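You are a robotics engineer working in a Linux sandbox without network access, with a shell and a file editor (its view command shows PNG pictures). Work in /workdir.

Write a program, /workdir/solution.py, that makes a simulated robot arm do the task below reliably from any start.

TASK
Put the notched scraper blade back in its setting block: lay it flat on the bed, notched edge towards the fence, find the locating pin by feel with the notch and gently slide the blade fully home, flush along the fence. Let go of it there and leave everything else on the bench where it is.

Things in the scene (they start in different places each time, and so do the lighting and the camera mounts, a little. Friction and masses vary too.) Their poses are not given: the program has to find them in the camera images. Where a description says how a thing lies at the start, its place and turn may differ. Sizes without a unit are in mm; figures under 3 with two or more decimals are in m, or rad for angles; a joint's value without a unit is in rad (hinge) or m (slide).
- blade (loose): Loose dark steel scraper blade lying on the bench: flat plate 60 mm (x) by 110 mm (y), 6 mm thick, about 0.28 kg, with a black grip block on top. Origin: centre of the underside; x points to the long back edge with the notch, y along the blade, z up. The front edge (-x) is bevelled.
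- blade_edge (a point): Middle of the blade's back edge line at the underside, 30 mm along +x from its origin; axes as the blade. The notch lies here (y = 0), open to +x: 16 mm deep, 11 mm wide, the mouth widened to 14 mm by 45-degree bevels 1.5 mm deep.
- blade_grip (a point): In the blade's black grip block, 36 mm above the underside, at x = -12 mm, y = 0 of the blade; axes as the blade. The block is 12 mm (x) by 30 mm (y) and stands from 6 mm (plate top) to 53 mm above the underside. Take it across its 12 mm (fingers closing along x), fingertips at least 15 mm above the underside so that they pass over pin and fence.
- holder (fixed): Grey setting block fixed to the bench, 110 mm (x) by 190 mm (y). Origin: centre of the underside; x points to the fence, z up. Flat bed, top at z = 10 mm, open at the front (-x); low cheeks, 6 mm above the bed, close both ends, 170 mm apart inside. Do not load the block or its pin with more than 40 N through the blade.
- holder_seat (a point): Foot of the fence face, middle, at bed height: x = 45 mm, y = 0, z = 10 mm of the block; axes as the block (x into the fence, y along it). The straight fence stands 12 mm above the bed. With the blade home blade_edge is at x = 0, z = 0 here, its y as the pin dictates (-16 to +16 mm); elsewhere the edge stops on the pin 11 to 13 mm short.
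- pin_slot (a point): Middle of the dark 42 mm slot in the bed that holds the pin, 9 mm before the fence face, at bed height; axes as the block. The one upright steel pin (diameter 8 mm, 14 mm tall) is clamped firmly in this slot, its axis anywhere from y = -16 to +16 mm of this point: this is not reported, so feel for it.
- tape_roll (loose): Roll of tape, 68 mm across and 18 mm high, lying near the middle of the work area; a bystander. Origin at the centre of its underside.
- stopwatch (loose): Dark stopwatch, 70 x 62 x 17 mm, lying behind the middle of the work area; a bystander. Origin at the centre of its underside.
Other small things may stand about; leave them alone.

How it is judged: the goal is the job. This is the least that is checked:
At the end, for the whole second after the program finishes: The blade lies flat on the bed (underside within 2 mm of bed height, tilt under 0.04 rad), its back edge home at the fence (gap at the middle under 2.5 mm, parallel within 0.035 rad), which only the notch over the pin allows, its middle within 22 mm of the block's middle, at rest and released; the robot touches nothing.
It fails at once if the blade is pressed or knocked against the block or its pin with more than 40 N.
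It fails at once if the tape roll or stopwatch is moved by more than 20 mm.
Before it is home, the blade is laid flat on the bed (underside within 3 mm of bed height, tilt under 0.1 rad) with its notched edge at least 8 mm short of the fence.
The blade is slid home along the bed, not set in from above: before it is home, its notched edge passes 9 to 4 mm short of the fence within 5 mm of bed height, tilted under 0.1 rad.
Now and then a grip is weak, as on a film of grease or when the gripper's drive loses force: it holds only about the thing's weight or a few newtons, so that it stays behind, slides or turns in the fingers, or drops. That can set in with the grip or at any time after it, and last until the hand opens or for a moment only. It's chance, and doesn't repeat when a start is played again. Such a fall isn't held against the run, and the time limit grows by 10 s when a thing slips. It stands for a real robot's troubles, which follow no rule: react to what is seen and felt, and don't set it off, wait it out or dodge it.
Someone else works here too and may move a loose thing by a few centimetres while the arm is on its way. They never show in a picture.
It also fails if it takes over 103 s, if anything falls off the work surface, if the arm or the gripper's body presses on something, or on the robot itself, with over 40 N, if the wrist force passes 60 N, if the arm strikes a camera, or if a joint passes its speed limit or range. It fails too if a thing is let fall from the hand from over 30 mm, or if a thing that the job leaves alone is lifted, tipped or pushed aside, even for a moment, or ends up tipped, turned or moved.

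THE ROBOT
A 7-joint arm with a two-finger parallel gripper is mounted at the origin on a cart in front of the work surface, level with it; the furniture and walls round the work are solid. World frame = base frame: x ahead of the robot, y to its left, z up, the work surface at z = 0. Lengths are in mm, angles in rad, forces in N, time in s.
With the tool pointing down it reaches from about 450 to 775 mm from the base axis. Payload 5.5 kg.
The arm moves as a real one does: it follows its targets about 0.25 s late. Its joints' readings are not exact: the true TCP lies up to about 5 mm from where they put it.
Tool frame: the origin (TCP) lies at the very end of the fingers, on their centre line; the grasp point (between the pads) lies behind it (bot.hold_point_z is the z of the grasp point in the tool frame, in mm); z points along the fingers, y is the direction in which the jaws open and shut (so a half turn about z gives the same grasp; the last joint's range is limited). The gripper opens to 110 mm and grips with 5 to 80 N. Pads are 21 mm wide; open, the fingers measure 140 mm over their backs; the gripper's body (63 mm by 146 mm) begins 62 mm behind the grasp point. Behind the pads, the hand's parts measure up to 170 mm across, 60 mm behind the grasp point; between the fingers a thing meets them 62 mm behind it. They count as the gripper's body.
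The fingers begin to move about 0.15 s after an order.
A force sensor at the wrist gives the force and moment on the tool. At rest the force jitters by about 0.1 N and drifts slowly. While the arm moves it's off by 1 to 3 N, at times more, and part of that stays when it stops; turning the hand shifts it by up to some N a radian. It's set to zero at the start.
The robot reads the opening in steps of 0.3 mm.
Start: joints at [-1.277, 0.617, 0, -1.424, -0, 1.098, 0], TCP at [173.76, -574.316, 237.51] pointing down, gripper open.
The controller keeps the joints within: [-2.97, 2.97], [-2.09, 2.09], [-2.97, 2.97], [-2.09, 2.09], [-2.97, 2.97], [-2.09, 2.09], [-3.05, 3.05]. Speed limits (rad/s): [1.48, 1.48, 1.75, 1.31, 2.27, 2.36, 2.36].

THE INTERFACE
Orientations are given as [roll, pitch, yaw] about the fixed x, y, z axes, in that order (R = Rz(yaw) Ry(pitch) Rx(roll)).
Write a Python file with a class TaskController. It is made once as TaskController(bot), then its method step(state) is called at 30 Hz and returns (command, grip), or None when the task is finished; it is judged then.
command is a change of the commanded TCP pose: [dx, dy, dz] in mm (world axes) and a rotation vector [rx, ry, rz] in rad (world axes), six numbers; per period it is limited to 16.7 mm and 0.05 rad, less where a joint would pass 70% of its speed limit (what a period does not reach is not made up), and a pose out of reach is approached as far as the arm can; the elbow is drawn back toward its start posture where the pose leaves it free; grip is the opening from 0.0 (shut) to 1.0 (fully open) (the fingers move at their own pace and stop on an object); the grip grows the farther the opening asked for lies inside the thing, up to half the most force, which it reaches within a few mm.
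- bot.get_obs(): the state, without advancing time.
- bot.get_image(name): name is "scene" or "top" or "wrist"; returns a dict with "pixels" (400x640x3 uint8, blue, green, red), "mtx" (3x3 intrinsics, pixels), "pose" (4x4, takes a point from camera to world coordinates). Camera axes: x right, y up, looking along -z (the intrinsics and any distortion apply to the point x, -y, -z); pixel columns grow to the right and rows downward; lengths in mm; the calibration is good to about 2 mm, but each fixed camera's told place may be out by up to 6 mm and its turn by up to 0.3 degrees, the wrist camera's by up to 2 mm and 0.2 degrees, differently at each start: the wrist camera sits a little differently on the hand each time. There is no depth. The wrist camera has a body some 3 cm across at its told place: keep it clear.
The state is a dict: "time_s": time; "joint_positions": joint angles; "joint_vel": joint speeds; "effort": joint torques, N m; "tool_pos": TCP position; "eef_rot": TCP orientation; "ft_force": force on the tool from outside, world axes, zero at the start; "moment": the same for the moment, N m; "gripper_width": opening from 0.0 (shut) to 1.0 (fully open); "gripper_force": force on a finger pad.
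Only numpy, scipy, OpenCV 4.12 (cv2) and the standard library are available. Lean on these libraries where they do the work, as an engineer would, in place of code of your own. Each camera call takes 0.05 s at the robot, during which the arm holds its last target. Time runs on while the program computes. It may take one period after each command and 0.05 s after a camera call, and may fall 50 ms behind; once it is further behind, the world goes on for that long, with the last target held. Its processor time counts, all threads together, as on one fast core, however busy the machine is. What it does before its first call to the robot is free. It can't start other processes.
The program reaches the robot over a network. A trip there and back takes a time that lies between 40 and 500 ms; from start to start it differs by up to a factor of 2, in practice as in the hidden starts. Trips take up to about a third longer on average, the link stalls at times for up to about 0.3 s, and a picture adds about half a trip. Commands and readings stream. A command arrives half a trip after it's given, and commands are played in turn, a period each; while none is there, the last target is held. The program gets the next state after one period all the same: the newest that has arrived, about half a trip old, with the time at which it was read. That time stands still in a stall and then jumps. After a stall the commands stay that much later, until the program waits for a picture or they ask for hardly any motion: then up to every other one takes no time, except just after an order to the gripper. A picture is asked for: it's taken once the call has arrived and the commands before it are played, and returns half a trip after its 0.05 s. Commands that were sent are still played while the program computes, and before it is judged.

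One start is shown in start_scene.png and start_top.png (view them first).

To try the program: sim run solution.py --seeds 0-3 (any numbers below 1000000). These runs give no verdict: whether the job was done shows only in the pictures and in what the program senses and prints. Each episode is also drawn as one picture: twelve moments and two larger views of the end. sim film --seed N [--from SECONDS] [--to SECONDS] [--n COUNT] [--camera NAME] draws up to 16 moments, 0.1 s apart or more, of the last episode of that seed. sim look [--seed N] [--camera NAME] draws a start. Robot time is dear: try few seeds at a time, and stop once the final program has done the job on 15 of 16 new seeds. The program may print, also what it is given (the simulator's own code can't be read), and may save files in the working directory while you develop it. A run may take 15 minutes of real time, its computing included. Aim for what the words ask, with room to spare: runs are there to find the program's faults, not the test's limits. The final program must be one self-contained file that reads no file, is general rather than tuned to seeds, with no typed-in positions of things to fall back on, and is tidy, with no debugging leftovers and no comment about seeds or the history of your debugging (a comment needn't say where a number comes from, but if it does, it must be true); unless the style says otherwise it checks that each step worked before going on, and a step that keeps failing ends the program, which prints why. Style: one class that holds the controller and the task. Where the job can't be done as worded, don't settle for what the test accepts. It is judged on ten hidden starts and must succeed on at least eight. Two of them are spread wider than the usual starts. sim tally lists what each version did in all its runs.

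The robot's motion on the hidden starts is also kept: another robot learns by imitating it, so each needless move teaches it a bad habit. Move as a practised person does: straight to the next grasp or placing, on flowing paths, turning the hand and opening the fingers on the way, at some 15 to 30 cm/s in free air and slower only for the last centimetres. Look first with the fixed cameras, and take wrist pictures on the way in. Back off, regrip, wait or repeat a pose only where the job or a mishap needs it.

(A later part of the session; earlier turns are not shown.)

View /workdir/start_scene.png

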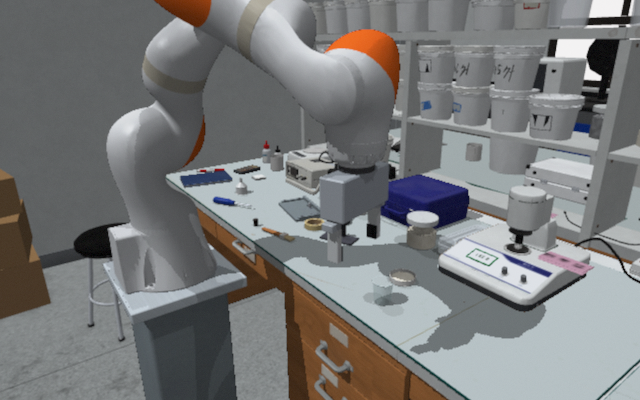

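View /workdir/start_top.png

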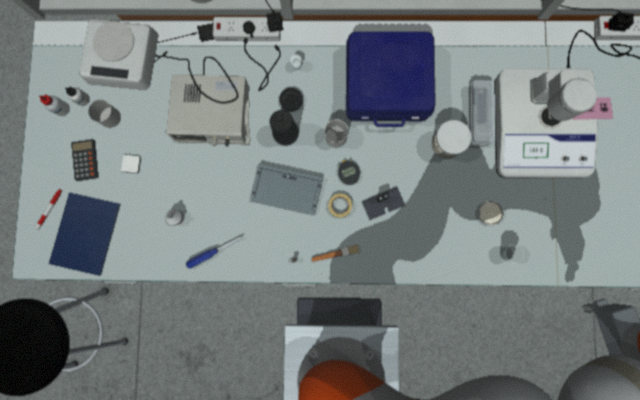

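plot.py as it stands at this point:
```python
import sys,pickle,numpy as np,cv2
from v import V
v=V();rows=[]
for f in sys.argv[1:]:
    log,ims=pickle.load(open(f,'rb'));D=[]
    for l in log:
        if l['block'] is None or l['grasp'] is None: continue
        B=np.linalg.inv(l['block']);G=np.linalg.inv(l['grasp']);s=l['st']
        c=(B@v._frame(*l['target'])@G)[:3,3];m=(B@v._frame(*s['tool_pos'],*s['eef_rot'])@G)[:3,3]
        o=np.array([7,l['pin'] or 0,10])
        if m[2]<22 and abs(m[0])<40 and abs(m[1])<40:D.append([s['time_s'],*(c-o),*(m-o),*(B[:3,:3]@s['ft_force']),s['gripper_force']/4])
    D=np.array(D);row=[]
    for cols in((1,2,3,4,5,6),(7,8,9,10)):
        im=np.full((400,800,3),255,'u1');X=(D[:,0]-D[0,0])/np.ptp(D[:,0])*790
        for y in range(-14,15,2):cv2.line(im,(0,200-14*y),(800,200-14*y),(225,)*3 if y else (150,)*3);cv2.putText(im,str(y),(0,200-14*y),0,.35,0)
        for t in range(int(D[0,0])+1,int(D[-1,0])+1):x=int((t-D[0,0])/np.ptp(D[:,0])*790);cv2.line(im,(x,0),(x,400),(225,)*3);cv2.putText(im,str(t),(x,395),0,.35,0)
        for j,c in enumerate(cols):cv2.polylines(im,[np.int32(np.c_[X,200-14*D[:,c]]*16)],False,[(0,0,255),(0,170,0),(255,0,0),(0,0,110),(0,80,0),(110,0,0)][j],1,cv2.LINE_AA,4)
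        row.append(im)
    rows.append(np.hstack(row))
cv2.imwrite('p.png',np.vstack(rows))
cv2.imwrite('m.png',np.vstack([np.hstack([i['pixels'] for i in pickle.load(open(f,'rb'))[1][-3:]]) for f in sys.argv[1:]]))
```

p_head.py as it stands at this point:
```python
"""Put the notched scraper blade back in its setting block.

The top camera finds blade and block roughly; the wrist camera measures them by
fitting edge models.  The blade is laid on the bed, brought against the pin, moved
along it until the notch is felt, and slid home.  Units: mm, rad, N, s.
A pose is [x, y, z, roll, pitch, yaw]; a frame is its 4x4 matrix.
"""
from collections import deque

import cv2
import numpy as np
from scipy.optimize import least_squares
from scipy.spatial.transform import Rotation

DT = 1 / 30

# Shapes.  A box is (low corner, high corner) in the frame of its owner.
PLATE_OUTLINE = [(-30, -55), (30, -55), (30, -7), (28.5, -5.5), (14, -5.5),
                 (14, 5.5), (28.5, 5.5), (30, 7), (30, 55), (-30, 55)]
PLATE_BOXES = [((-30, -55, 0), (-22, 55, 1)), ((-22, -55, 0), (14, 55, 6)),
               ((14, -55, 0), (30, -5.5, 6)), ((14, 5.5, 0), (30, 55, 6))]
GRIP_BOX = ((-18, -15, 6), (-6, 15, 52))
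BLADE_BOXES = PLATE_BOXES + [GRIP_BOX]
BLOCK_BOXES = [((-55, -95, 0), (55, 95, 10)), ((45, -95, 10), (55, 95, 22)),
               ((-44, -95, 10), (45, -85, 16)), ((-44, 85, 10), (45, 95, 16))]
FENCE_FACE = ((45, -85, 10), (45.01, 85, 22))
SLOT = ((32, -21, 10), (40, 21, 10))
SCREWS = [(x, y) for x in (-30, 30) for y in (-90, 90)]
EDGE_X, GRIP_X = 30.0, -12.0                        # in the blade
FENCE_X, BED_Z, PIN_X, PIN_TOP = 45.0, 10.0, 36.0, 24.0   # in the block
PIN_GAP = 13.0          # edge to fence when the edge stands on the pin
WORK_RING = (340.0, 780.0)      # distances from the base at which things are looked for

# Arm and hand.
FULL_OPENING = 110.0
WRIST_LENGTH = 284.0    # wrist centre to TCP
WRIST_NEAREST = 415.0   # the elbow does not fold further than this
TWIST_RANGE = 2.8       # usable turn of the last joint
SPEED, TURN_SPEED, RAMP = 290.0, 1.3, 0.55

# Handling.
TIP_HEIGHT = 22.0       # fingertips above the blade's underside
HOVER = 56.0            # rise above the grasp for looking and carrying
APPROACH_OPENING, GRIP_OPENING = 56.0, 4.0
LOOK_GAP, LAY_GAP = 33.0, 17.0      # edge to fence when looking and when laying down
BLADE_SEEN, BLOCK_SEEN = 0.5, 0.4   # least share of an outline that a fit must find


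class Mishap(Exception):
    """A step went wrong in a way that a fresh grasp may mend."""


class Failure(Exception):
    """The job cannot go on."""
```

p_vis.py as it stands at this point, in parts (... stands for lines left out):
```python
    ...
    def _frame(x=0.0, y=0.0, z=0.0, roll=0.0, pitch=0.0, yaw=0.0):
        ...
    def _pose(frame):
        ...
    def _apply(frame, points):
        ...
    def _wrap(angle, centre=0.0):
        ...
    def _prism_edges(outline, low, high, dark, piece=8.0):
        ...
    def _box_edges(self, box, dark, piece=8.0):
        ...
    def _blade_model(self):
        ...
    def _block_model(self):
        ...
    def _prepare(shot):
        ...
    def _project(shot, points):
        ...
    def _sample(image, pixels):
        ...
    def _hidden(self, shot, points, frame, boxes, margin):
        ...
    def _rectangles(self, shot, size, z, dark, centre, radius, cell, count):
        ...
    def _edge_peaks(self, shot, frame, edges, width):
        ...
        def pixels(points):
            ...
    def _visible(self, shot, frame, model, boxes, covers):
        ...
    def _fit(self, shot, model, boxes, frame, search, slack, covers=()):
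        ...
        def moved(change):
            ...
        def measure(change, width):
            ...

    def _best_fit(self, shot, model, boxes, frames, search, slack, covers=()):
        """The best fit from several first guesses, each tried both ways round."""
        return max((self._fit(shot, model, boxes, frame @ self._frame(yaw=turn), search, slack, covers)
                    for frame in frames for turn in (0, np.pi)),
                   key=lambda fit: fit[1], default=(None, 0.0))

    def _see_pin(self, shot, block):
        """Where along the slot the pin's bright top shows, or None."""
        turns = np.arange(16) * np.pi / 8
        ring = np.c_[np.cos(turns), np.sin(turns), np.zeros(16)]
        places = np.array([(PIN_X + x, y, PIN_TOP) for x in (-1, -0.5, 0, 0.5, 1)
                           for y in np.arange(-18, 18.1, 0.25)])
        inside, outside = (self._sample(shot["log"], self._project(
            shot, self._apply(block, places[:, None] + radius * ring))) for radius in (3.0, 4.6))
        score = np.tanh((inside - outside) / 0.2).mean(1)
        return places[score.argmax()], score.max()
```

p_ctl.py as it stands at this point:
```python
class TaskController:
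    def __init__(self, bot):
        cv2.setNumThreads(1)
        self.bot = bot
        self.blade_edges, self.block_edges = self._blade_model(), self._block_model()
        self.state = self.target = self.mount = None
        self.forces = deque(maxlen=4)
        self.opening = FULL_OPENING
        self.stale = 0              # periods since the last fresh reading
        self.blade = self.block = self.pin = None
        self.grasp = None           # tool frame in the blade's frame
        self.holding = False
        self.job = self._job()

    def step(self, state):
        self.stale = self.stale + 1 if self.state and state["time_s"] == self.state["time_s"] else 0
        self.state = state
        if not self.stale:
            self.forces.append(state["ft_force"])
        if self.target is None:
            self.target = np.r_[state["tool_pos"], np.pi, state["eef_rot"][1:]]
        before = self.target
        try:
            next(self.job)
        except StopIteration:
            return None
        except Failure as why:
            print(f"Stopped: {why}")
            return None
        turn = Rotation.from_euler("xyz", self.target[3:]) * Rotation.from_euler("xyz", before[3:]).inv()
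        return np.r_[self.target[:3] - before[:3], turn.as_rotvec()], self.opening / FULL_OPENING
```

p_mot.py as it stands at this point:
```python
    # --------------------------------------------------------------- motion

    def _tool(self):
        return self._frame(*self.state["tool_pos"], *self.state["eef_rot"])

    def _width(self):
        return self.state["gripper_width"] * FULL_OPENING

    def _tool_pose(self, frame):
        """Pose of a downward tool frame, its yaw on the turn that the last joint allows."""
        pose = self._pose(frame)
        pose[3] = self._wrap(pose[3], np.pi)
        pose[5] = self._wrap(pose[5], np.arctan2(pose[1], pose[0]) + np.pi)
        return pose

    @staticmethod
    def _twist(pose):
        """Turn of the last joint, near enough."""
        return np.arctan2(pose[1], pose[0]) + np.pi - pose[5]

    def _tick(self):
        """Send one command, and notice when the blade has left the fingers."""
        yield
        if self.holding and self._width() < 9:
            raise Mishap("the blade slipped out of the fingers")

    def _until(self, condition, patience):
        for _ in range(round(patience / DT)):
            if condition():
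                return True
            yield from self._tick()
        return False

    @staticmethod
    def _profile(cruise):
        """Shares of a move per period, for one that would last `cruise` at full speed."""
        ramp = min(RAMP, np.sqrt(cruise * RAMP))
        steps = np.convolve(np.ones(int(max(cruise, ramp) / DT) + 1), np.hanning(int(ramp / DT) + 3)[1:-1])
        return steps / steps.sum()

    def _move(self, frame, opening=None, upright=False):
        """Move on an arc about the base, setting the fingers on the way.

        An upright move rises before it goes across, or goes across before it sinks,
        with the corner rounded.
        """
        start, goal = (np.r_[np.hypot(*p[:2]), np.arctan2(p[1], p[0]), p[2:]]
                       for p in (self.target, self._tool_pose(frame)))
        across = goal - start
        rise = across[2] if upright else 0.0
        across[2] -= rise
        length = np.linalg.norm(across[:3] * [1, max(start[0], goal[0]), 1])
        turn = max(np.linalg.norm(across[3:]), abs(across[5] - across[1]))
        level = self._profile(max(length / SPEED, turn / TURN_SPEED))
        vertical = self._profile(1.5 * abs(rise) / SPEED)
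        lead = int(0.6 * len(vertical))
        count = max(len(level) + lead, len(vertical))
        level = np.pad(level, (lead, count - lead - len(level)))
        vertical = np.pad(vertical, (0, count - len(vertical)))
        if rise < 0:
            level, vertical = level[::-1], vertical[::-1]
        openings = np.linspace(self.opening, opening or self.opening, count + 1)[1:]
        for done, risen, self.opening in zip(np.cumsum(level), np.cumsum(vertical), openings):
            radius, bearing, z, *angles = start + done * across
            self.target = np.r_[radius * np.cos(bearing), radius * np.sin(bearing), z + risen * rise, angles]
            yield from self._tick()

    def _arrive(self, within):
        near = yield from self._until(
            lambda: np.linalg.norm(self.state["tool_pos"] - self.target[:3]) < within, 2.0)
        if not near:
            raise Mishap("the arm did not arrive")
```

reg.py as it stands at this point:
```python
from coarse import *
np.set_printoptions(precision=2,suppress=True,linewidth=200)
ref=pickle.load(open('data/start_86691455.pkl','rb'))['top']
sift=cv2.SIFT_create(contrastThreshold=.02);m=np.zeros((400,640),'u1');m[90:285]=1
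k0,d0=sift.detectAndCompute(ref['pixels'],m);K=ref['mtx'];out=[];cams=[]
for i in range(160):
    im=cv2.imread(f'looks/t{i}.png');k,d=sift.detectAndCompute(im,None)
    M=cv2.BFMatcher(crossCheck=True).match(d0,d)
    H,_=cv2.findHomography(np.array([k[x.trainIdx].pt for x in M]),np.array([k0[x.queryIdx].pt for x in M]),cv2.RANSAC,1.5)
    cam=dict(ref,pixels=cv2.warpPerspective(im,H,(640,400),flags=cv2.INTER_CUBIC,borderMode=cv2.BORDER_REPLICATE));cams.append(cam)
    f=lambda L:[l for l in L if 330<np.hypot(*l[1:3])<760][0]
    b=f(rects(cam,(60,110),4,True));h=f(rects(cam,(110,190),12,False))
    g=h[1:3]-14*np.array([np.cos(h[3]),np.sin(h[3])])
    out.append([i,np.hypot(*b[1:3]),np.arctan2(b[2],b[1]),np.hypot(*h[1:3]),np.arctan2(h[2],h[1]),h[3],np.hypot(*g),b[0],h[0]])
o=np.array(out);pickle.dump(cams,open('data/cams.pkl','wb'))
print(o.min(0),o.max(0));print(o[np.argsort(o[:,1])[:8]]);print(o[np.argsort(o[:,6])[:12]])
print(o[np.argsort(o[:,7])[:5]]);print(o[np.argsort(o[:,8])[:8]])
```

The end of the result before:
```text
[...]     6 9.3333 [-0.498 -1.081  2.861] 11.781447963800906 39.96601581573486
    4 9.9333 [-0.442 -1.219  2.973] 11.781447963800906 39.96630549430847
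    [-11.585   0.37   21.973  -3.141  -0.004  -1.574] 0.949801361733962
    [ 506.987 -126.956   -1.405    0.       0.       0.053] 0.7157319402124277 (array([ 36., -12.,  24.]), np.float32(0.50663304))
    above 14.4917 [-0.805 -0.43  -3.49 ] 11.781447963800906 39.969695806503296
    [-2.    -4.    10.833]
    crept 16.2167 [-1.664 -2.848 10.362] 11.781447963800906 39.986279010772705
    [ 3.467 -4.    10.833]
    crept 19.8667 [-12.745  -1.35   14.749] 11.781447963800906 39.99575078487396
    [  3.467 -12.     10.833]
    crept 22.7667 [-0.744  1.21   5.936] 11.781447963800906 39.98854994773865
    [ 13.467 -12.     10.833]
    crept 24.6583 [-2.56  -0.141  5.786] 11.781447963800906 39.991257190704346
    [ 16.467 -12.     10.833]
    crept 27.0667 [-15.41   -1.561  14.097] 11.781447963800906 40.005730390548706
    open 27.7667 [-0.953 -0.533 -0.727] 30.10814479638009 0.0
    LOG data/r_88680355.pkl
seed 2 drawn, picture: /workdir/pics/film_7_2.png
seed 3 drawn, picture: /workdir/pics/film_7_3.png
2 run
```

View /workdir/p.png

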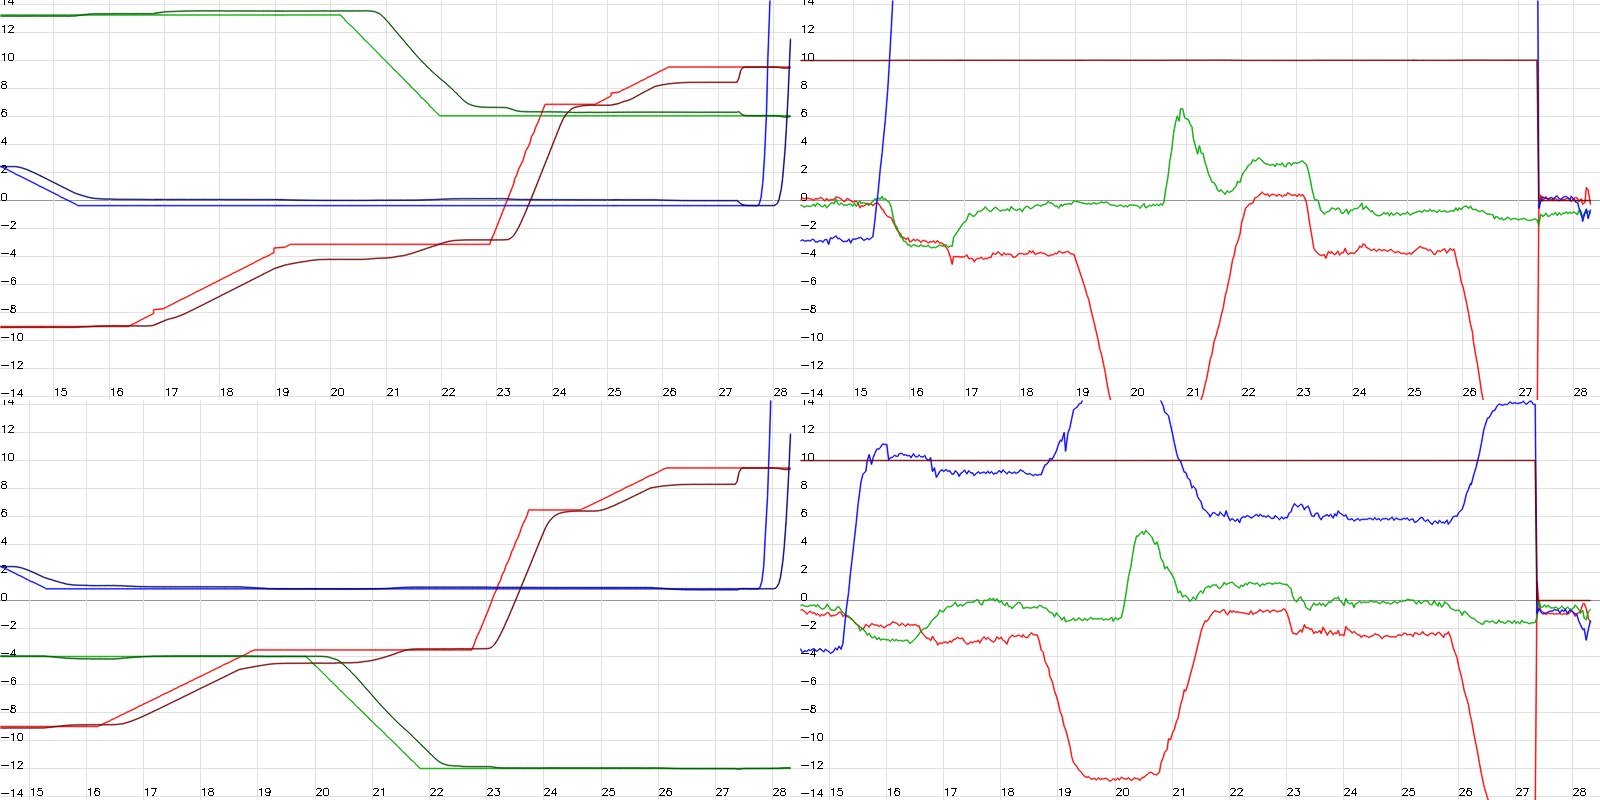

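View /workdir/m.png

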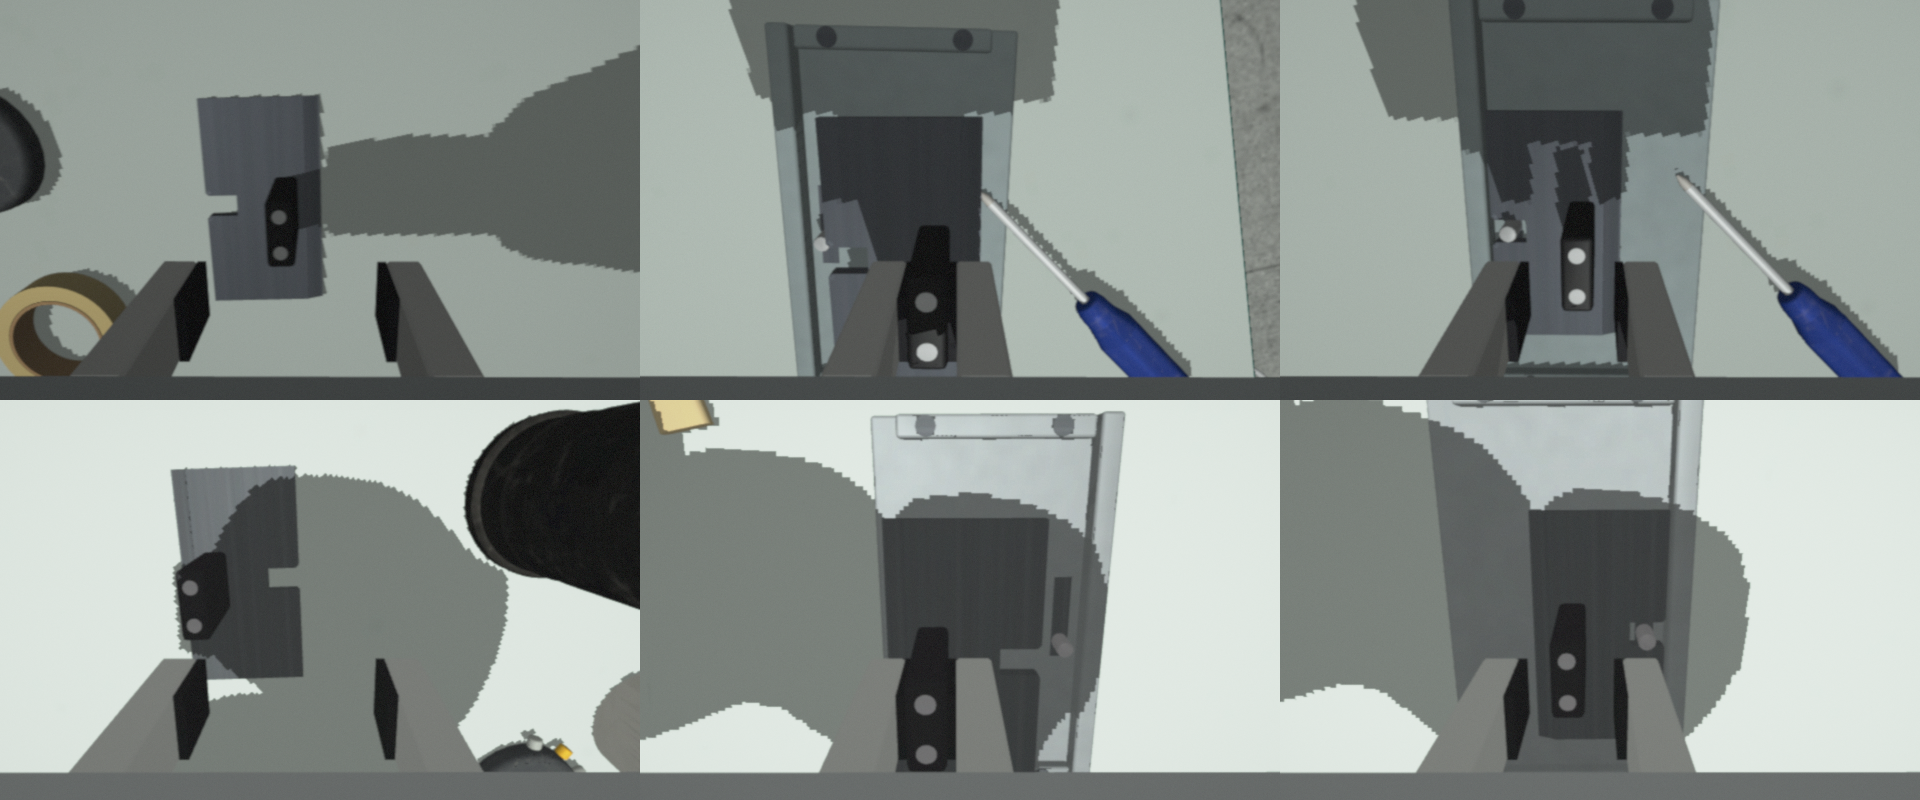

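```bash
cd /workdir; python3 - <<'E'
h=open('p_head.py').read()
h=h[:h.index('# Handling.')]+'''# Handling.
TIP_HEIGHT = 22.0       # fingertips above the blade's underside
HOVER = 56.0            # rise above the grasp for looking and carrying
WIDE, CLEAR = 56.0, 30.0            # openings for looking and for passing the grip block
FIRM, LIGHT = 7.0, 11.5             # openings for carrying and for work against the block
LOOK_GAP, LAY_GAP = 42.0, 16.0      # edge to fence when looking and when laying down
LAY_HEIGHT = 2.8        # from here down the bed is felt for
BLADE_SEEN, BLOCK_SEEN = 0.55, 0.42     # least share of an outline that a fit must find
ATTEMPTS = 5

# Contact.  Commands lead the measured position only so far, so that the force
# stays bounded however late the readings are.
DOWN_LEAD, PUSH_LEAD, SWEEP_LEAD = 0.65, 2.8, 4.0
BED_STIFFNESS, PUSH_STIFFNESS = 28.0, 8.0   # N/mm
HAND_GIVE = 0.05        # mm/N of yield towards the fence that the joints do not report
REST_FORCE, PUSH_FORCE, FELT_FORCE, ALARM_FORCE = 2.5, 7.0, 4.5, 28.0
SLIDE_SPEED = 10.0
PIN_ASIDE = 8.5         # the search starts this far beside the pin, on the plain edge
NOTCH_AHEAD = 5.0       # travel left to the notch's middle once the push gives way


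'''+h[h.index('class Mishap'):]
open('p_head.py','w').write(h)
s=open('p_vis.py').read()
s=s[:s.index('    def _see_pin')]+'''    def _see_pin(self, shot):
        """Roughly where along the slot the pin's bright top shows, or None."""
        turns = np.arange(16) * np.pi / 8
        ring = np.c_[np.cos(turns), np.sin(turns), np.zeros(16)]
        places = np.array([(PIN_X + x, y, PIN_TOP) for x in (-0.5, 0, 0.5)
                           for y in np.arange(-17, 17.1, 0.25)])
        inside, outside = (self._sample(shot["log"], self._project(
            shot, self._apply(self.block, places[:, None] + radius * ring))) for radius in (3.0, 4.6))
        score = np.tanh((inside - outside) / 0.2).mean(1)
        score[self._hidden(shot, self._apply(self.block, places), self.blade, BLADE_BOXES, 0)] = 0
        return places[score.argmax(), 1] if score.max() > 0.3 else None

    def _slot_darkness(self, shot, block):
        """How much darker the slot is than the bed beyond its ends."""
        along = np.arange(-40.0, 41.0, 2.0)
        line = self._apply(block, [[(PIN_X, y, BED_Z) for y in along]])
        shade = self._sample(shot["log"], self._project(shot, line))[0]
        return np.median(shade[abs(along) > 24]) - np.median(shade[abs(along) < 20])

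    def _survey(self, shot, model, boxes, size, z, dark):
        """Find a thing anywhere within reach in the top picture."""
        guesses = self._rectangles(shot, size, z, dark, (np.mean(WORK_RING), 0), 520, 2.5, 3)
        return self._best_fit(shot, model, boxes, guesses, [10, 10, 0, 0, 0, 0.05], [9, 9, 0, 0, 0, 0.1])

    def _wrist_shot(self):
        """A wrist picture, with the tool's frame at that moment and the hand's shape."""
        shot = self._prepare(self.bot.get_image("wrist"))
        jaw = self._width() / 2
        hand = [((-11, jaw, -75), (11, jaw + 16, 0)), ((-11, -jaw - 16, -75), (11, -jaw, 0)),
                ((-32, -73, -110), (32, 73, -74))]
        return shot, (shot["pose"] @ self.mount, hand)

    def _see_blade(self, fallen):
        """Look for the loose blade under the hand; after a fall it may lie askew on something."""
        shot, hand = self._wrist_shot()
        centre, level = hand[0][:2, 3], 8.0 if fallen else 0.0
        guesses = self._rectangles(shot, (60, 110), level + 3, True, centre, 190, 2.0, 3)

        def fit(roll, pitch):
            prop = self._frame(z=max(level, 55 * abs(roll) + 30 * abs(pitch)), roll=roll, pitch=pitch)
            search, slack = (([10, 10, 12, 0, 0, 0.1], [15, 15, 15, 0.1, 0.1, 0.2]) if fallen
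                             else ([5, 5, 0, 0, 0, 0.05], [9, 9, 5, 0, 0, 0.1]))
            return self._best_fit(shot, self.blade_edges, BLADE_BOXES,
                                  [guess @ prop for guess in guesses], search, slack, [hand])

        fits = [fit(0, 0)]
        if fallen and fits[0][1] < 0.75:
            fits += [fit(roll, pitch) for roll in (-0.2, 0, 0.2) for pitch in (-0.3, 0, 0.3) if roll or pitch]
        blade, seen = max(fits, key=lambda found: found[1])
        if seen >= BLADE_SEEN:
            self.blade = blade
        return seen >= BLADE_SEEN

    def _see_both(self):
        """Measure the blade, in the hand or just let go, and the block in one wrist picture."""
        shot, hand = self._wrist_shot()
        expected = hand[0] @ np.linalg.inv(self.grasp) if self.holding else self.blade

        def fit(slid, turned):
            guess = expected @ self._frame(0, 40 * turned, -slid, turned)
            return self._fit(shot, self.blade_edges, BLADE_BOXES, guess,
                             [5, 12, 6, 0, 0, 0], [5, 9, 5, 0.05, 0.003, 0.03], [hand])

        fits = [fit(0, 0)]
        if fits[0][1] < 0.75:
            fits += [fit(slid, turned) for slid in (4, 14, 24) for turned in (-0.3, -0.15, 0, 0.15, 0.3)]
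        blade, blade_seen = max(fits, key=lambda found: found[1])
        block, block_seen = self._fit(shot, self.block_edges, BLOCK_BOXES, self.block,
                                      [20, 20, 6, 0, 0, 0.04], [20, 20, 5, 0, 0, 0.1],
                                      [hand, (blade, BLADE_BOXES)])
        if blade_seen < BLADE_SEEN or block_seen < BLOCK_SEEN:
            return False
        self.blade, self.block = blade, block
        if self.holding:
            self.grasp = np.linalg.inv(blade) @ hand[0]
            self.pin = self._see_pin(shot)
        return True
'''
open('p_vis.py','w').write(s)
s=open('p_ctl.py').read()
s=s.replace('''        self.forces = deque(maxlen=4)
''','''        self.forces, self.squeeze = deque(maxlen=12), deque(maxlen=5)
        self.tare = np.zeros(3)     # wrist force with the blade hanging free
''').replace('''            self.forces.append(state["ft_force"])
''','''            self.forces.append(state["ft_force"])
            self.squeeze.append(state["gripper_force"])
''').replace('''        self.holding = False
''','''        self.aim = None             # commanded place of the blade in the block's frame
        self.holding = False
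        self.vain_sweeps = 0
''').replace('''self.stale = 0              # periods since the last fresh reading''','''self.stale = False          # the reading is the same as in the last period''').replace('''self.stale + 1 if self.state and state["time_s"] == self.state["time_s"] else 0''','''self.state is not None and state["time_s"] == self.state["time_s"]''')
open('p_ctl.py','w').write(s)
s=open('p_mot.py').read()
a=s.index('    def _tick');b=s.index('    def _until')
s=s[:a]+'''    def _tick(self):
        """Send one command; notice a lost blade or a hard contact."""
        yield
        if self.holding:
            if self._width() < 10 or np.mean(self.squeeze) < 0.4:
                self.holding = False
                raise Mishap("the blade slipped out of the fingers")
            if self.squeeze[-1] > 0.8:
                self.blade = self._tool() @ np.linalg.inv(self.grasp)
        if not self.stale and len(self.forces) > 1:
            if np.linalg.norm(self.forces[-2]) <= ALARM_FORCE < np.linalg.norm(self.forces[-1]):
                raise Mishap("the hand met something")

'''+s[b:]
open('p_mot.py','w').write(s)
E
cat > p_task.py <<'E'
    # ----------------------------------------------------------------- task

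    def _job(self):
        self._look_over_bench()
        for attempt in range(ATTEMPTS):
            try:
                if attempt:
                    yield from self._recover()
                if not self._is_home():
                    yield from self._pick(fallen=attempt > 0)
                    yield from self._seat()
                    yield from self._let_go()
                yield from self._withdraw()
                if not self._is_home():
                    raise Mishap("the blade is not home")
                print("The blade is home.")
                return
            except Mishap as why:
                print(f"Attempt {attempt + 1}: {why}")
        raise Failure(f"the blade is not home after {ATTEMPTS} attempts")

    def _look_over_bench(self):
        self.mount = np.linalg.inv(self.bot.get_image("wrist")["pose"]) @ self._tool()
        shot = self._prepare(self.bot.get_image("top"))
        block, seen = self._survey(shot, self.block_edges, BLOCK_BOXES, (110, 190), 12, False)
        if seen < 0.3:
            raise Failure("the setting block is not in the top picture")
        self.block = max((block, block @ self._frame(yaw=np.pi)),
                         key=lambda frame: self._slot_darkness(shot, frame) + FACING_BIAS * frame[0, 0])
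        self._find_blade_from_above(shot)

    def _find_blade_from_above(self, shot):
        self.blade, seen = self._survey(shot, self.blade_edges, BLADE_BOXES, (60, 110), 4, True)
        if seen < BLADE_SEEN:
            raise Failure("the blade is not seen lying upright on the bench")

    def _seating(self):
        """The blade in the block: gap to the fence, y, height over the bed, tilt, skew."""
        x, y, z, roll, pitch, yaw = self._pose(np.linalg.inv(self.block) @ self.blade @ self._frame(EDGE_X))
        return FENCE_X - x, y, z - BED_Z, np.hypot(roll, pitch), abs(yaw)

    def _is_on_bed(self):
        gap, y, height, tilt, skew = self._seating()
        return -3 < gap < 40 and abs(y) < 27 and height < 4 and tilt < 0.06 and skew < 0.12

    def _is_home(self):
        gap, _, _, _, skew = self._seating()
        return self._is_on_bed() and gap < 1.5 and skew < 0.022

    def _blade_at(self, gap, y, height):
        """Frame of the blade standing square to the fence."""
        return self.block @ self._frame(FENCE_X - EDGE_X - gap, y, BED_Z + height)

    def _choose_grasp(self):
        """The way round that needs least turning, leaning only if the base is too near."""
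        def cost(option):
            lean, grasp = option
            frames = [self.blade @ grasp, self._blade_at(LAY_GAP, 0, 0) @ grasp]
            pick, place = (self._twist(self._tool_pose(frame)) for frame in frames)
            return (abs(pick - self._twist(self.target)) + 1.5 * abs(place - pick) + 20 * abs(lean)
                    + 100 * (max(abs(pick), abs(place)) > TWIST_RANGE)
                    + sum(max(0.0, 15 - self._elbow_room(frame)) for frame in frames))

        options = [(lean, self._frame(GRIP_X, 0, TIP_HEIGHT, np.pi, lean, side * np.pi / 2))
                   for side in (-1, 1) for lean in np.linspace(-0.2, 0.2, 9)]
        self.grasp = min(options, key=cost)[1]

    def _pick(self, fallen):
        self._choose_grasp()
        hover = self._frame(z=HOVER) @ self.blade @ self.grasp
        away = self._tool_pose(hover) - self.target
        if np.linalg.norm(away[:2]) > 30 or abs(away[5]) > 0.5:
            yield from self._move(hover, WIDE, upright=away[2] > 20)
            yield from self._arrive(30)
            if not self._see_blade(fallen):
                raise Mishap("the blade is not where it was")
        yield from self._move(self.blade @ self.grasp, CLEAR, upright=True)
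        yield from self._arrive(12)
        self.opening = FIRM
        yield from self._until(lambda: self._width() < 13.5 and self.squeeze[-1] > 20, 1.0)
        if not 10 < self._width() < 14:
            raise Mishap("the fingers missed the grip block")
        self.squeeze.extend([self.squeeze[-1]] * self.squeeze.maxlen)
        self.holding = True

    def _measure(self):
        for within in (15, 1.5):
            yield from self._arrive(within)
            if self._see_both():
                return
        raise Mishap("blade and block are not both seen")

    def _seat(self):
        if not self._is_on_bed():
            height = HOVER - BED_Z + max(0.0, self.blade[2, 3] - BED_Z)
            yield from self._move(self._blade_at(LOOK_GAP, 0, height) @ self.grasp, upright=True)
        yield from self._measure()
        gap, y, height, *_ = self._seating()
        if self._is_on_bed() and gap < PIN_GAP - 2:
            self.aim = np.array([FENCE_X - EDGE_X - gap, y, BED_Z + height])
            self.tare = self.forces[-1] - [0, 0, REST_FORCE]
            yield from self._move(self._blade_at(gap, y, height) @ self.grasp, LIGHT)
        else:
            if self.pin is None or self.vain_sweeps > 1:
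                first, last = -PIN_RANGE - PIN_ASIDE, PIN_RANGE
            else:
                way = np.copysign(1, self.pin)
                first, last = self.pin - way * PIN_ASIDE, self.pin + way * 3
            yield from self._lay_down(first)
            yield from self._feel_for_pin(last)
        yield from self._slide_home()

    def _let_go(self):
        self.holding = False
        self.opening = max(self.opening, CLEAR)
        if not (yield from self._until(lambda: self._width() > 15, 2.0)):
            raise Failure("the hand does not open")

    def _withdraw(self):
        """Rise clear of the grip block and look at the result."""
        yield from self._move(self._frame(z=HOVER) @ self._frame(*self.target))
        yield from self._measure()

    def _recover(self):
        """Give way, put down what is still held, and find the blade again."""
        if np.linalg.norm(self.forces[-1]) > ALARM_FORCE / 2:
            yield from self._move(self._frame(z=1) @ self._tool())
        elif self.holding and self._seating()[2] > 25:
            self.opening = LIGHT
            yield from self._move(self._blade_at(30, 0, 20) @ self.grasp)
            yield from self._touch_down(30, 0, 20)
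        yield from self._let_go()
        if self._is_on_bed() and self._see_both():
            return
        for height in (HOVER + 40, HOVER + 130):
            over = self._frame(*self.blade[:2, 3], TIP_HEIGHT + height, np.pi, 0, self.target[5])
            yield from self._move(over, WIDE, upright=self.target[2] < TIP_HEIGHT + HOVER - 10)
            yield from self._arrive(20)
            if self._see_blade(fallen=True):
                return
        aside = self._frame(yaw=-np.copysign(0.8, self.target[1]))
        yield from self._move(aside @ self._frame(*self.target))
        yield from self._arrive(20)
        self._find_blade_from_above(self._prepare(self.bot.get_image("top")))

    # -------------------------------------------------------------- contact

    def _felt(self):
        """The held blade's place and the contact force on it, in the block's axes."""
        blade = np.linalg.inv(self.block) @ self._tool() @ np.linalg.inv(self.grasp)
        return blade[:3, 3], ((self.forces[-1] + self.forces[-2]) / 2 - self.tare) @ self.block[:3, :3]

    def _send_aim(self):
        self.target = self._tool_pose(self.block @ self._frame(*self.aim) @ self.grasp)
        yield from self._tick()

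    def _lay_down(self, y):
        self.opening = LIGHT
        yield from self._move(self._blade_at(LAY_GAP, y, LAY_HEIGHT) @ self.grasp, speed=SPEED / 2)
        yield from self._touch_down(LAY_GAP, y, LAY_HEIGHT)
        if abs(self._seating()[2]) > LAY_HEIGHT + 1:
            raise Mishap("the bed was not felt where it was seen")

    def _touch_down(self, gap, y, height):
        """Sink until the bed takes the blade's weight."""
        self.aim = np.array([FENCE_X - EDGE_X - gap, y, BED_Z + height])
        for _ in range(round((height + 5) / DT)):
            self.tare = np.median(self.forces, axis=0)
            place, force = self._felt()
            slow = place[2] - self.aim[2] < 2 * DOWN_LEAD
            if force[2] > (REST_FORCE if slow else 3 * REST_FORCE) or place[2] < BED_Z - LAY_HEIGHT:
                self.aim[2] = place[2] + max(0.0, force[2] - REST_FORCE) / BED_STIFFNESS
                return
            self.aim[2] = min(self.aim[2], place[2] - DOWN_LEAD)
            yield from self._send_aim()

    def _slide(self, force):
        """One period along the bed, keeping the blade lightly down on it."""
        if not self.stale:
            self.aim[2] += 0.8 * DT * (force[2] - REST_FORCE) / BED_STIFFNESS
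        yield from self._send_aim()

    def _push(self, stop_gap):
        """One period towards the fence, easing off near the gap where a stop is due.

        The blade gives way sideways, so that the notch's bevels can guide it.
        Returns the gap and the resisting force.
        """
        place, force = self._felt()
        gap = FENCE_X - EDGE_X - place[0]
        lead = PUSH_FORCE / PUSH_STIFFNESS + HAND_GIVE * force[0]
        if -force[0] < FELT_FORCE:
            lead = np.clip(gap - stop_gap + 0.7, lead, PUSH_LEAD)
        self.aim[0] = min(self.aim[0] + SLIDE_SPEED * DT, place[0] + lead)
        if not self.stale:
            self.aim[1] += 0.3 * DT * (force[1] - np.clip(force[1], -1.5, 1.5))
        yield from self._slide(force)
        return gap, -force[0]

    def _feel_for_pin(self, last):
        """Bring the edge against the pin, then move along it until the push gives way."""
        for _ in range(round(5 / DT)):
            gap, resistance = yield from self._push(PIN_GAP)
            if gap < PIN_GAP - 1.8:     # the notch has met the pin straight away
                return
            if resistance > FELT_FORCE and gap < PIN_GAP + 1.5:
                break
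        else:
            raise Mishap("the blade sticks short of the pin")
        way = np.sign(last - self.aim[1])
        for _ in range(round(10 / DT)):
            place, force = self._felt()
            resistance = max(resistance, -force[0])
            if -force[0] < 0.4 * resistance:
                notch = place[1] + way * NOTCH_AHEAD
                steps = int(abs(notch - self.aim[1]) / (SLIDE_SPEED * DT)) + 2
                for self.aim[1] in np.linspace(self.aim[1], notch, steps)[1:]:
                    yield from self._slide(self._felt()[1])
                return
            if way * (place[1] - last) > 0:
                break
            if abs(self.aim[1] - place[1]) < SWEEP_LEAD:
                self.aim[1] += way * SLIDE_SPEED * DT
            yield from self._slide(force)
        self.vain_sweeps += 1
        raise Mishap("the notch was not felt")

    def _slide_home(self):
        """Push until the fence is felt; the picture after letting go has the last word."""
        for _ in range(round(7 / DT)):
            gap, resistance = yield from self._push(0.0)
            if gap < -2 or (gap < 1.0 and resistance > FELT_FORCE + 1):
                return
        raise Mishap("the blade sticks short of the fence")

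E
python3 - <<'E'
s=open('/workdir/p_mot.py').read()
s=s.replace('upright=False):','upright=False, speed=SPEED):').replace('length / SPEED','length / speed').replace('abs(rise) / SPEED','abs(rise) / speed')
s=s.replace('''    def _tick''','''    def _elbow_room(self, frame):
        """How much nearer the base the wrist could still come."""
        return np.hypot(*self._apply(frame, [0, 0, -WRIST_LENGTH])[:2]) - WRIST_NEAREST

    def _tick''',1)
s=s.replace('''        across = goal - start
''','''        goal[0] -= min(0.0, self._elbow_room(frame))
        goal[5] = goal[1] + np.pi + np.clip(goal[5] - goal[1] - np.pi, -TWIST_LIMIT, TWIST_LIMIT)
        across = goal - start
''')
open('/workdir/p_mot.py','w').write(s)
s=open('/workdir/p_head.py').read()
s=s.replace('WRIST_NEAREST = 415.0','WRIST_NEAREST = 414.0').replace('TWIST_RANGE = 2.8       # usable turn of the last joint','TWIST_RANGE, TWIST_LIMIT = 2.6, 2.9     # turn of the last joint: planned, and at most')
s=s.replace('WORK_RING =','''PIN_RANGE = 16.0        # the pin's farthest place from the middle
FACING_BIAS = 0.1       # in doubt, the block's open front is taken to face the robot
WORK_RING =''')
open('/workdir/p_head.py','w').write(s)
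E
cat >> devtail.py <<'E'
    def _fit(s,shot,model,*a,**k):
        r=super()._fit(shot,model,*a,**k);s.__dict__.setdefault('q',[]).append((model is s.blade_edges,r[1]));return r
    def _see_both(s):
        s.q=[];r=super()._see_both()
        print('both t=%.1f'%s.state['time_s'],r,'q %.2f %.2f'%(max(q for b,q in s.q if b),s.q[-1][1]),'seat',np.array(s._seating()),*(('G',s._pose(s.grasp),'pin',s.pin) if s.holding else ()));return r
    def _see_blade(s,fallen):
        s.q=[];r=super()._see_blade(fallen);print('blade t=%.1f'%s.state['time_s'],r,np.sort([q for b,q in s.q])[::-1][:2],s._pose(s.blade));return r
    def _touch_down(s,*a):
        yield from super()._touch_down(*a);print('touch t=%.1f'%s.state['time_s'],*s._felt())
    def _feel_for_pin(s,*a):
        yield from super()._feel_for_pin(*a);print('notch t=%.1f'%s.state['time_s'],s.aim,'err',None if s.pin is None else round(s.aim[1]-s.pin,2))
    def _slide_home(s,*a):
        yield from super()._slide_home(*a);print('fence t=%.1f'%s.state['time_s'],*s._felt())
E
cat > go.sh <<'E'
cd /workdir; cat p_head.py p_ctl.py p_task.py p_mot.py p_vis.py > solution.py; cat solution.py devtail.py $2 > dev.py
[ -z "$1" ] && exit
sim run dev.py --seeds $1 | sed 's/(forces smoothed.*limit)//' | grep -v 'printed:\|drawn' | tee out.txt; cat out.txt >> all.txt; python3 plot.py $(awk '/LOG/{print $2}' out.txt | head -5)
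E
bash go.sh; cat > tv2.py <<'E'
from solution import *
import pickle,time
c=TaskController(None);o=[];t=time.process_time()
for i,s in enumerate(pickle.load(open('data/cams.pkl','rb'))):
    c._prepare(s);h,q=c._survey(s,c.block_edges,BLOCK_BOXES,(110,190),12,False);b,qb=c._survey(s,c.blade_edges,BLADE_BOXES,(60,110),4,True)
    if h[0,0]<0:h=h@c._frame(yaw=np.pi)
    n=c._sample(s['log'],c._project(s,c._apply(b,[[(24,0,3),(-24,0,3)]])))[0]
    o.append([i,q,qb,c._slot_darkness(s,h)-c._slot_darkness(s,h@c._frame(yaw=np.pi)),n[0]-n[1],c._pose(h)[5]])
o=np.array(o).round(2);np.set_printoptions(suppress=True);print((time.process_time()-t)/160,o.max(0))
for k in(1,2,3,4):print(o[np.argsort(o[:,k])[:4]])
E
OMP_NUM_THREADS=1 python3 tv2.py; bash go.sh 0-4
```

View /workdir/p.png

```text
0.3042996201625 [159.     0.75   0.96   0.59   1.39   0.34]
[[111.     0.39   0.83   0.59   0.71  -0.26]
 [ 23.     0.41   0.91   0.18   0.73  -0.28]
 [ 52.     0.46   0.86   0.35   0.88  -0.33]
 [133.     0.46   0.83   0.17   0.79   0.05]]
[[ 67.     0.54   0.79   0.3    1.39  -0.15]
 [151.     0.63   0.79   0.16   0.44   0.13]
 [144.     0.67   0.81   0.17   0.63  -0.29]
 [ 31.     0.68   0.82   0.28   0.96  -0.02]]
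[[140.     0.54   0.82   0.01   0.74  -0.21]
 [ 76.     0.53   0.9    0.02   0.43   0.15]
 [ 45.     0.57   0.85   0.08   0.29   0.21]
 [ 97.     0.56   0.86   0.09   0.81   0.34]]
[[45.    0.57  0.85  0.08  0.29  0.21]
 [86.    0.57  0.88  0.27  0.33 -0.09]
 [61.    0.69  0.91  0.24  0.4   0.15]
 [25.    0.62  0.85  0.2   0.43 -0.1 ]]
seed 0: ran (19.93 s, 0.56 s of it while the program computed)
  peaks : {'wrist_N': 37.52, 'joint_speed': 0.28}
    blade t=3.3 True [0.898 0.672] [ 421.109 -131.839   -0.859    0.      -0.       1.221]
    Attempt 1: the hand met something
    blade t=6.4 True [0.938 0.655] [ 421.107 -131.457   -0.845    0.016   -0.003    1.221]
    Attempt 2: the hand met something
    blade t=9.8 True [0.942 0.665] [ 421.154 -131.29    -0.889    0.016   -0.002    1.223]
    Attempt 3: the hand met something
    blade t=13.2 True [0.939 0.66 ] [ 421.331 -131.12    -0.789    0.016   -0.003    1.224]
    Attempt 4: the hand met something
    blade t=16.6 True [0.945 0.652] [ 421.37  -130.922   -0.731    0.017   -0.001    1.226]
    Attempt 5: the hand met something
    Stopped: the blade is not home after 5 attempts
    LOG data/r_86468160.pkl
seed 1: ran (32.12 s, 0.68 s of it while the program computed)
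  peaks : {'wrist_N': 56.89, 'joint_speed': 0.32}
    blade t=5.2 True [0.884 0.639] [491.49  339.651  -1.647   0.     -0.      2.967]
    both t=10.3 True q 0.78 0.78 seat [34.11   6.686 47.733  0.001  0.029] G [-13.451   0.051  21.674   3.142  -0.099   1.577] pin -15.75
    touch t=12.7 [-1.024 -7.241 11.925] [-0.071 -0.062  2.873]
    notch t=14.6 [  2.874 -15.938  11.921] err -0.19
    fence t=17.0 [ 15.186 -15.821  11.686] [-5.969 -0.094  2.268]
    both t=18.1 True q 0.72 0.65 seat [ -0.135 -16.328   6.811   0.022   0.003]
    Attempt 1: the blade is not home
    blade t=19.1 True [0.772 0.6  ] [ 406.939 -181.245   13.865   -0.055   -0.002    0.308]
    Attempt 2: the hand met something
    blade t=22.3 True [0.78  0.615] [ 406.798 -180.975   13.802   -0.055   -0.002    0.307]
    Attempt 3: the hand met something
    blade t=25.6 True [0.772 0.592] [ 406.737 -180.725   13.764   -0.058   -0.003    0.306]
    Attempt 4: the hand met something
    blade t=28.9 True [0.779 0.612] [ 406.671 -180.576   13.691   -0.056   -0.002    0.307]
    Attempt 5: the hand met something
    Stopped: the blade is not home after 5 attempts
    LOG data/r_95732344.pkl
seed 2: ran (74.23 s, 1.23 s of it while the program computed)
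  peaks : {'wrist_N': 16.71, 'joint_speed': 0.49}; upsets: ['blade was moved 19 mm at 3.1 s']
    blade t=3.6 True [0.797 0.5  ] [515.295 -99.478  -1.818   0.     -0.      1.365]
    both t=8.4 True q 0.89 0.82 seat [31.726 -4.43  47.359  0.008  0.023] G [-11.649   0.368  22.754   3.141   0.008   1.572] pin 5.0
    touch t=12.1 [-1.051 -3.531 10.296] [-0.089  0.118  3.027]
    notch t=14.4 [ 3.027  4.824 10.335] err -0.18
    fence t=17.2 [15.077  4.741 10.108] [-6.142  0.562  2.382]
    both t=18.4 True q 0.73 0.86 seat [-0.194  3.486  2.906  0.121  0.003]
    Attempt 1: the blade is not home
    blade t=19.5 True [0.761 0.625] [454.082 288.186  14.092  -0.005   0.004  -0.292]
    both t=22.6 True q 0.93 0.83 seat [38.154  3.698 43.372  0.004  0.003] G [-11.651  -2.926  28.68    3.141   0.004   1.573] pin 5.25
    touch t=25.6 [-1.037 -3.313 10.741] [-0.039 -0.526  4.076]
    notch t=27.9 [ 3.504  5.137 10.834] err -0.11
    fence t=30.6 [15.642  5.055 10.631] [-5.516  0.336  3.148]
    both t=32.1 True q 0.77 0.86 seat [-0.213  3.126  2.001  0.147  0.   ]
    Attempt 2: the blade is not home
    blade t=33.0 True [0.795 0.647] [454.973 290.234  12.431  -0.051  -0.002  -0.299]
    both t=36.2 True q 0.88 0.82 seat [38.045  1.849 43.538  0.035  0.003] G [-11.653   0.028  26.924   3.141   0.04    1.572] pin 5.0
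    touch t=39.3 [-1.022 -3.514 10.774] [-0.057  0.219  2.602]
    notch t=41.7 [ 3.638  5.248 10.656] err 0.25
    fence t=44.6 [15.785  5.145 10.411] [-5.916  0.16   2.017]
    both t=45.7 True q 0.77 0.85 seat [-0.163  3.684  2.55   0.127  0.001]
    Attempt 3: the blade is not home
    blade t=46.7 True [0.758 0.608] [454.77  290.025  12.829  -0.052   0.001  -0.296]
    both t=49.7 True q 0.88 0.82 seat [38.03   1.913 43.434  0.039  0.004] G [-11.642  -0.008  27.262   3.141   0.044   1.573] pin 5.0
    touch t=52.7 [-1.035 -3.531 10.758] [-0.108  0.156  3.024]
    notch t=55.2 [ 3.641  5.257 10.664] err 0.26
    fence t=57.9 [15.788  5.156 10.404] [-5.723  0.361  2.056]
    both t=59.1 True q 0.78 0.86 seat [-0.183  3.751  2.269  0.13   0.001]
    Attempt 4: the blade is not home
    blade t=60.0 True [0.76  0.632] [454.806 290.121  12.796  -0.053   0.     -0.297]
    both t=63.0 True q 0.88 0.83 seat [39.088  1.866 43.339  0.042  0.002] G [-11.649   0.046  27.547   3.141   0.046   1.572] pin 5.0
    touch t=66.1 [-1.031 -3.524 10.707] [-0.194  0.482  3.207]
    notch t=68.5 [ 3.598  4.897 10.651] err -0.1
    fence t=71.3 [15.753  4.79  10.413] [-5.846  0.276  2.605]
    both t=72.4 True q 0.78 0.86 seat [-0.171  3.456  2.481  0.127  0.001]
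    Attempt 5: the blade is not home
    Stopped: the blade is not home after 5 attempts
    LOG data/r_91781680.pkl
seed 3: ran (25.35 s, 0.34 s of it while the program computed)
  peaks : {'wrist_N': 19.68, 'joint_speed': 0.37}; upsets: ['blade was moved 25 mm at 3.7 s']
    blade t=4.6 True [0.855 0.491] [551.587 225.257  -1.034   0.      0.     -0.614]
    both t=9.0 True q 0.96 0.74 seat [38.199 -1.788 46.662  0.004  0.002] G [-11.694   0.276  22.583  -3.141  -0.004  -1.574] pin -12.0
    touch t=11.6 [-1.063 -3.503 11.383] [-0.176 -0.535  3.232]
    notch t=14.1 [  3.103 -12.442  11.33 ] err -0.44
    Attempt 1: the blade sticks short of the fence
    both t=21.4 False q 0.91 0.32 seat [ -0.439 -12.433   0.992   0.001   0.   ]
    blade t=22.7 True [0.882 0.649] [ 522.673 -137.529    9.401    0.006    0.015    0.052]
    both t=23.8 True q 0.91 0.73 seat [  0.058 -11.814   0.784   0.014   0.002]
    The blade is home.
    LOG data/r_97158237.pkl
seed 4: ran (17.91 s, 0.28 s of it while the program computed)
  peaks : {'wrist_N': 10.81, 'joint_speed': 0.33}
    blade t=3.0 True [0.905 0.637] [ 538.876 -292.978   -3.965   -0.       0.      -0.511]
    both t=8.0 True q 0.93 0.78 seat [44.119 -0.623 50.713  0.003  0.001] G [-11.637   0.475  21.248  -3.141  -0.003  -1.573] pin 1.75
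    touch t=10.8 [-1.041 -6.754 11.308] [-0.163  0.255  3.312]
    notch t=12.8 [ 3.306  1.414 11.417] err -0.34
    fence t=15.3 [15.551  1.414 11.216] [-5.94   0.719  3.433]
    both t=16.4 True q 0.80 0.79 seat [-0.156  1.467  3.226  0.045  0.006]
    The blade is home.
    LOG data/r_95083114.pkl
5 run
Traceback (most recent call last):
  File "/workdir/plot.py", line 14, in <module>
    im=np.full((400,800,3),255,'u1');X=(D[:,0]-D[0,0])/np.ptp(D[:,0])*790
                                        ~^^^^^
IndexError: too many indices for array: array is 1-dimensional, but 2 were indexed
```

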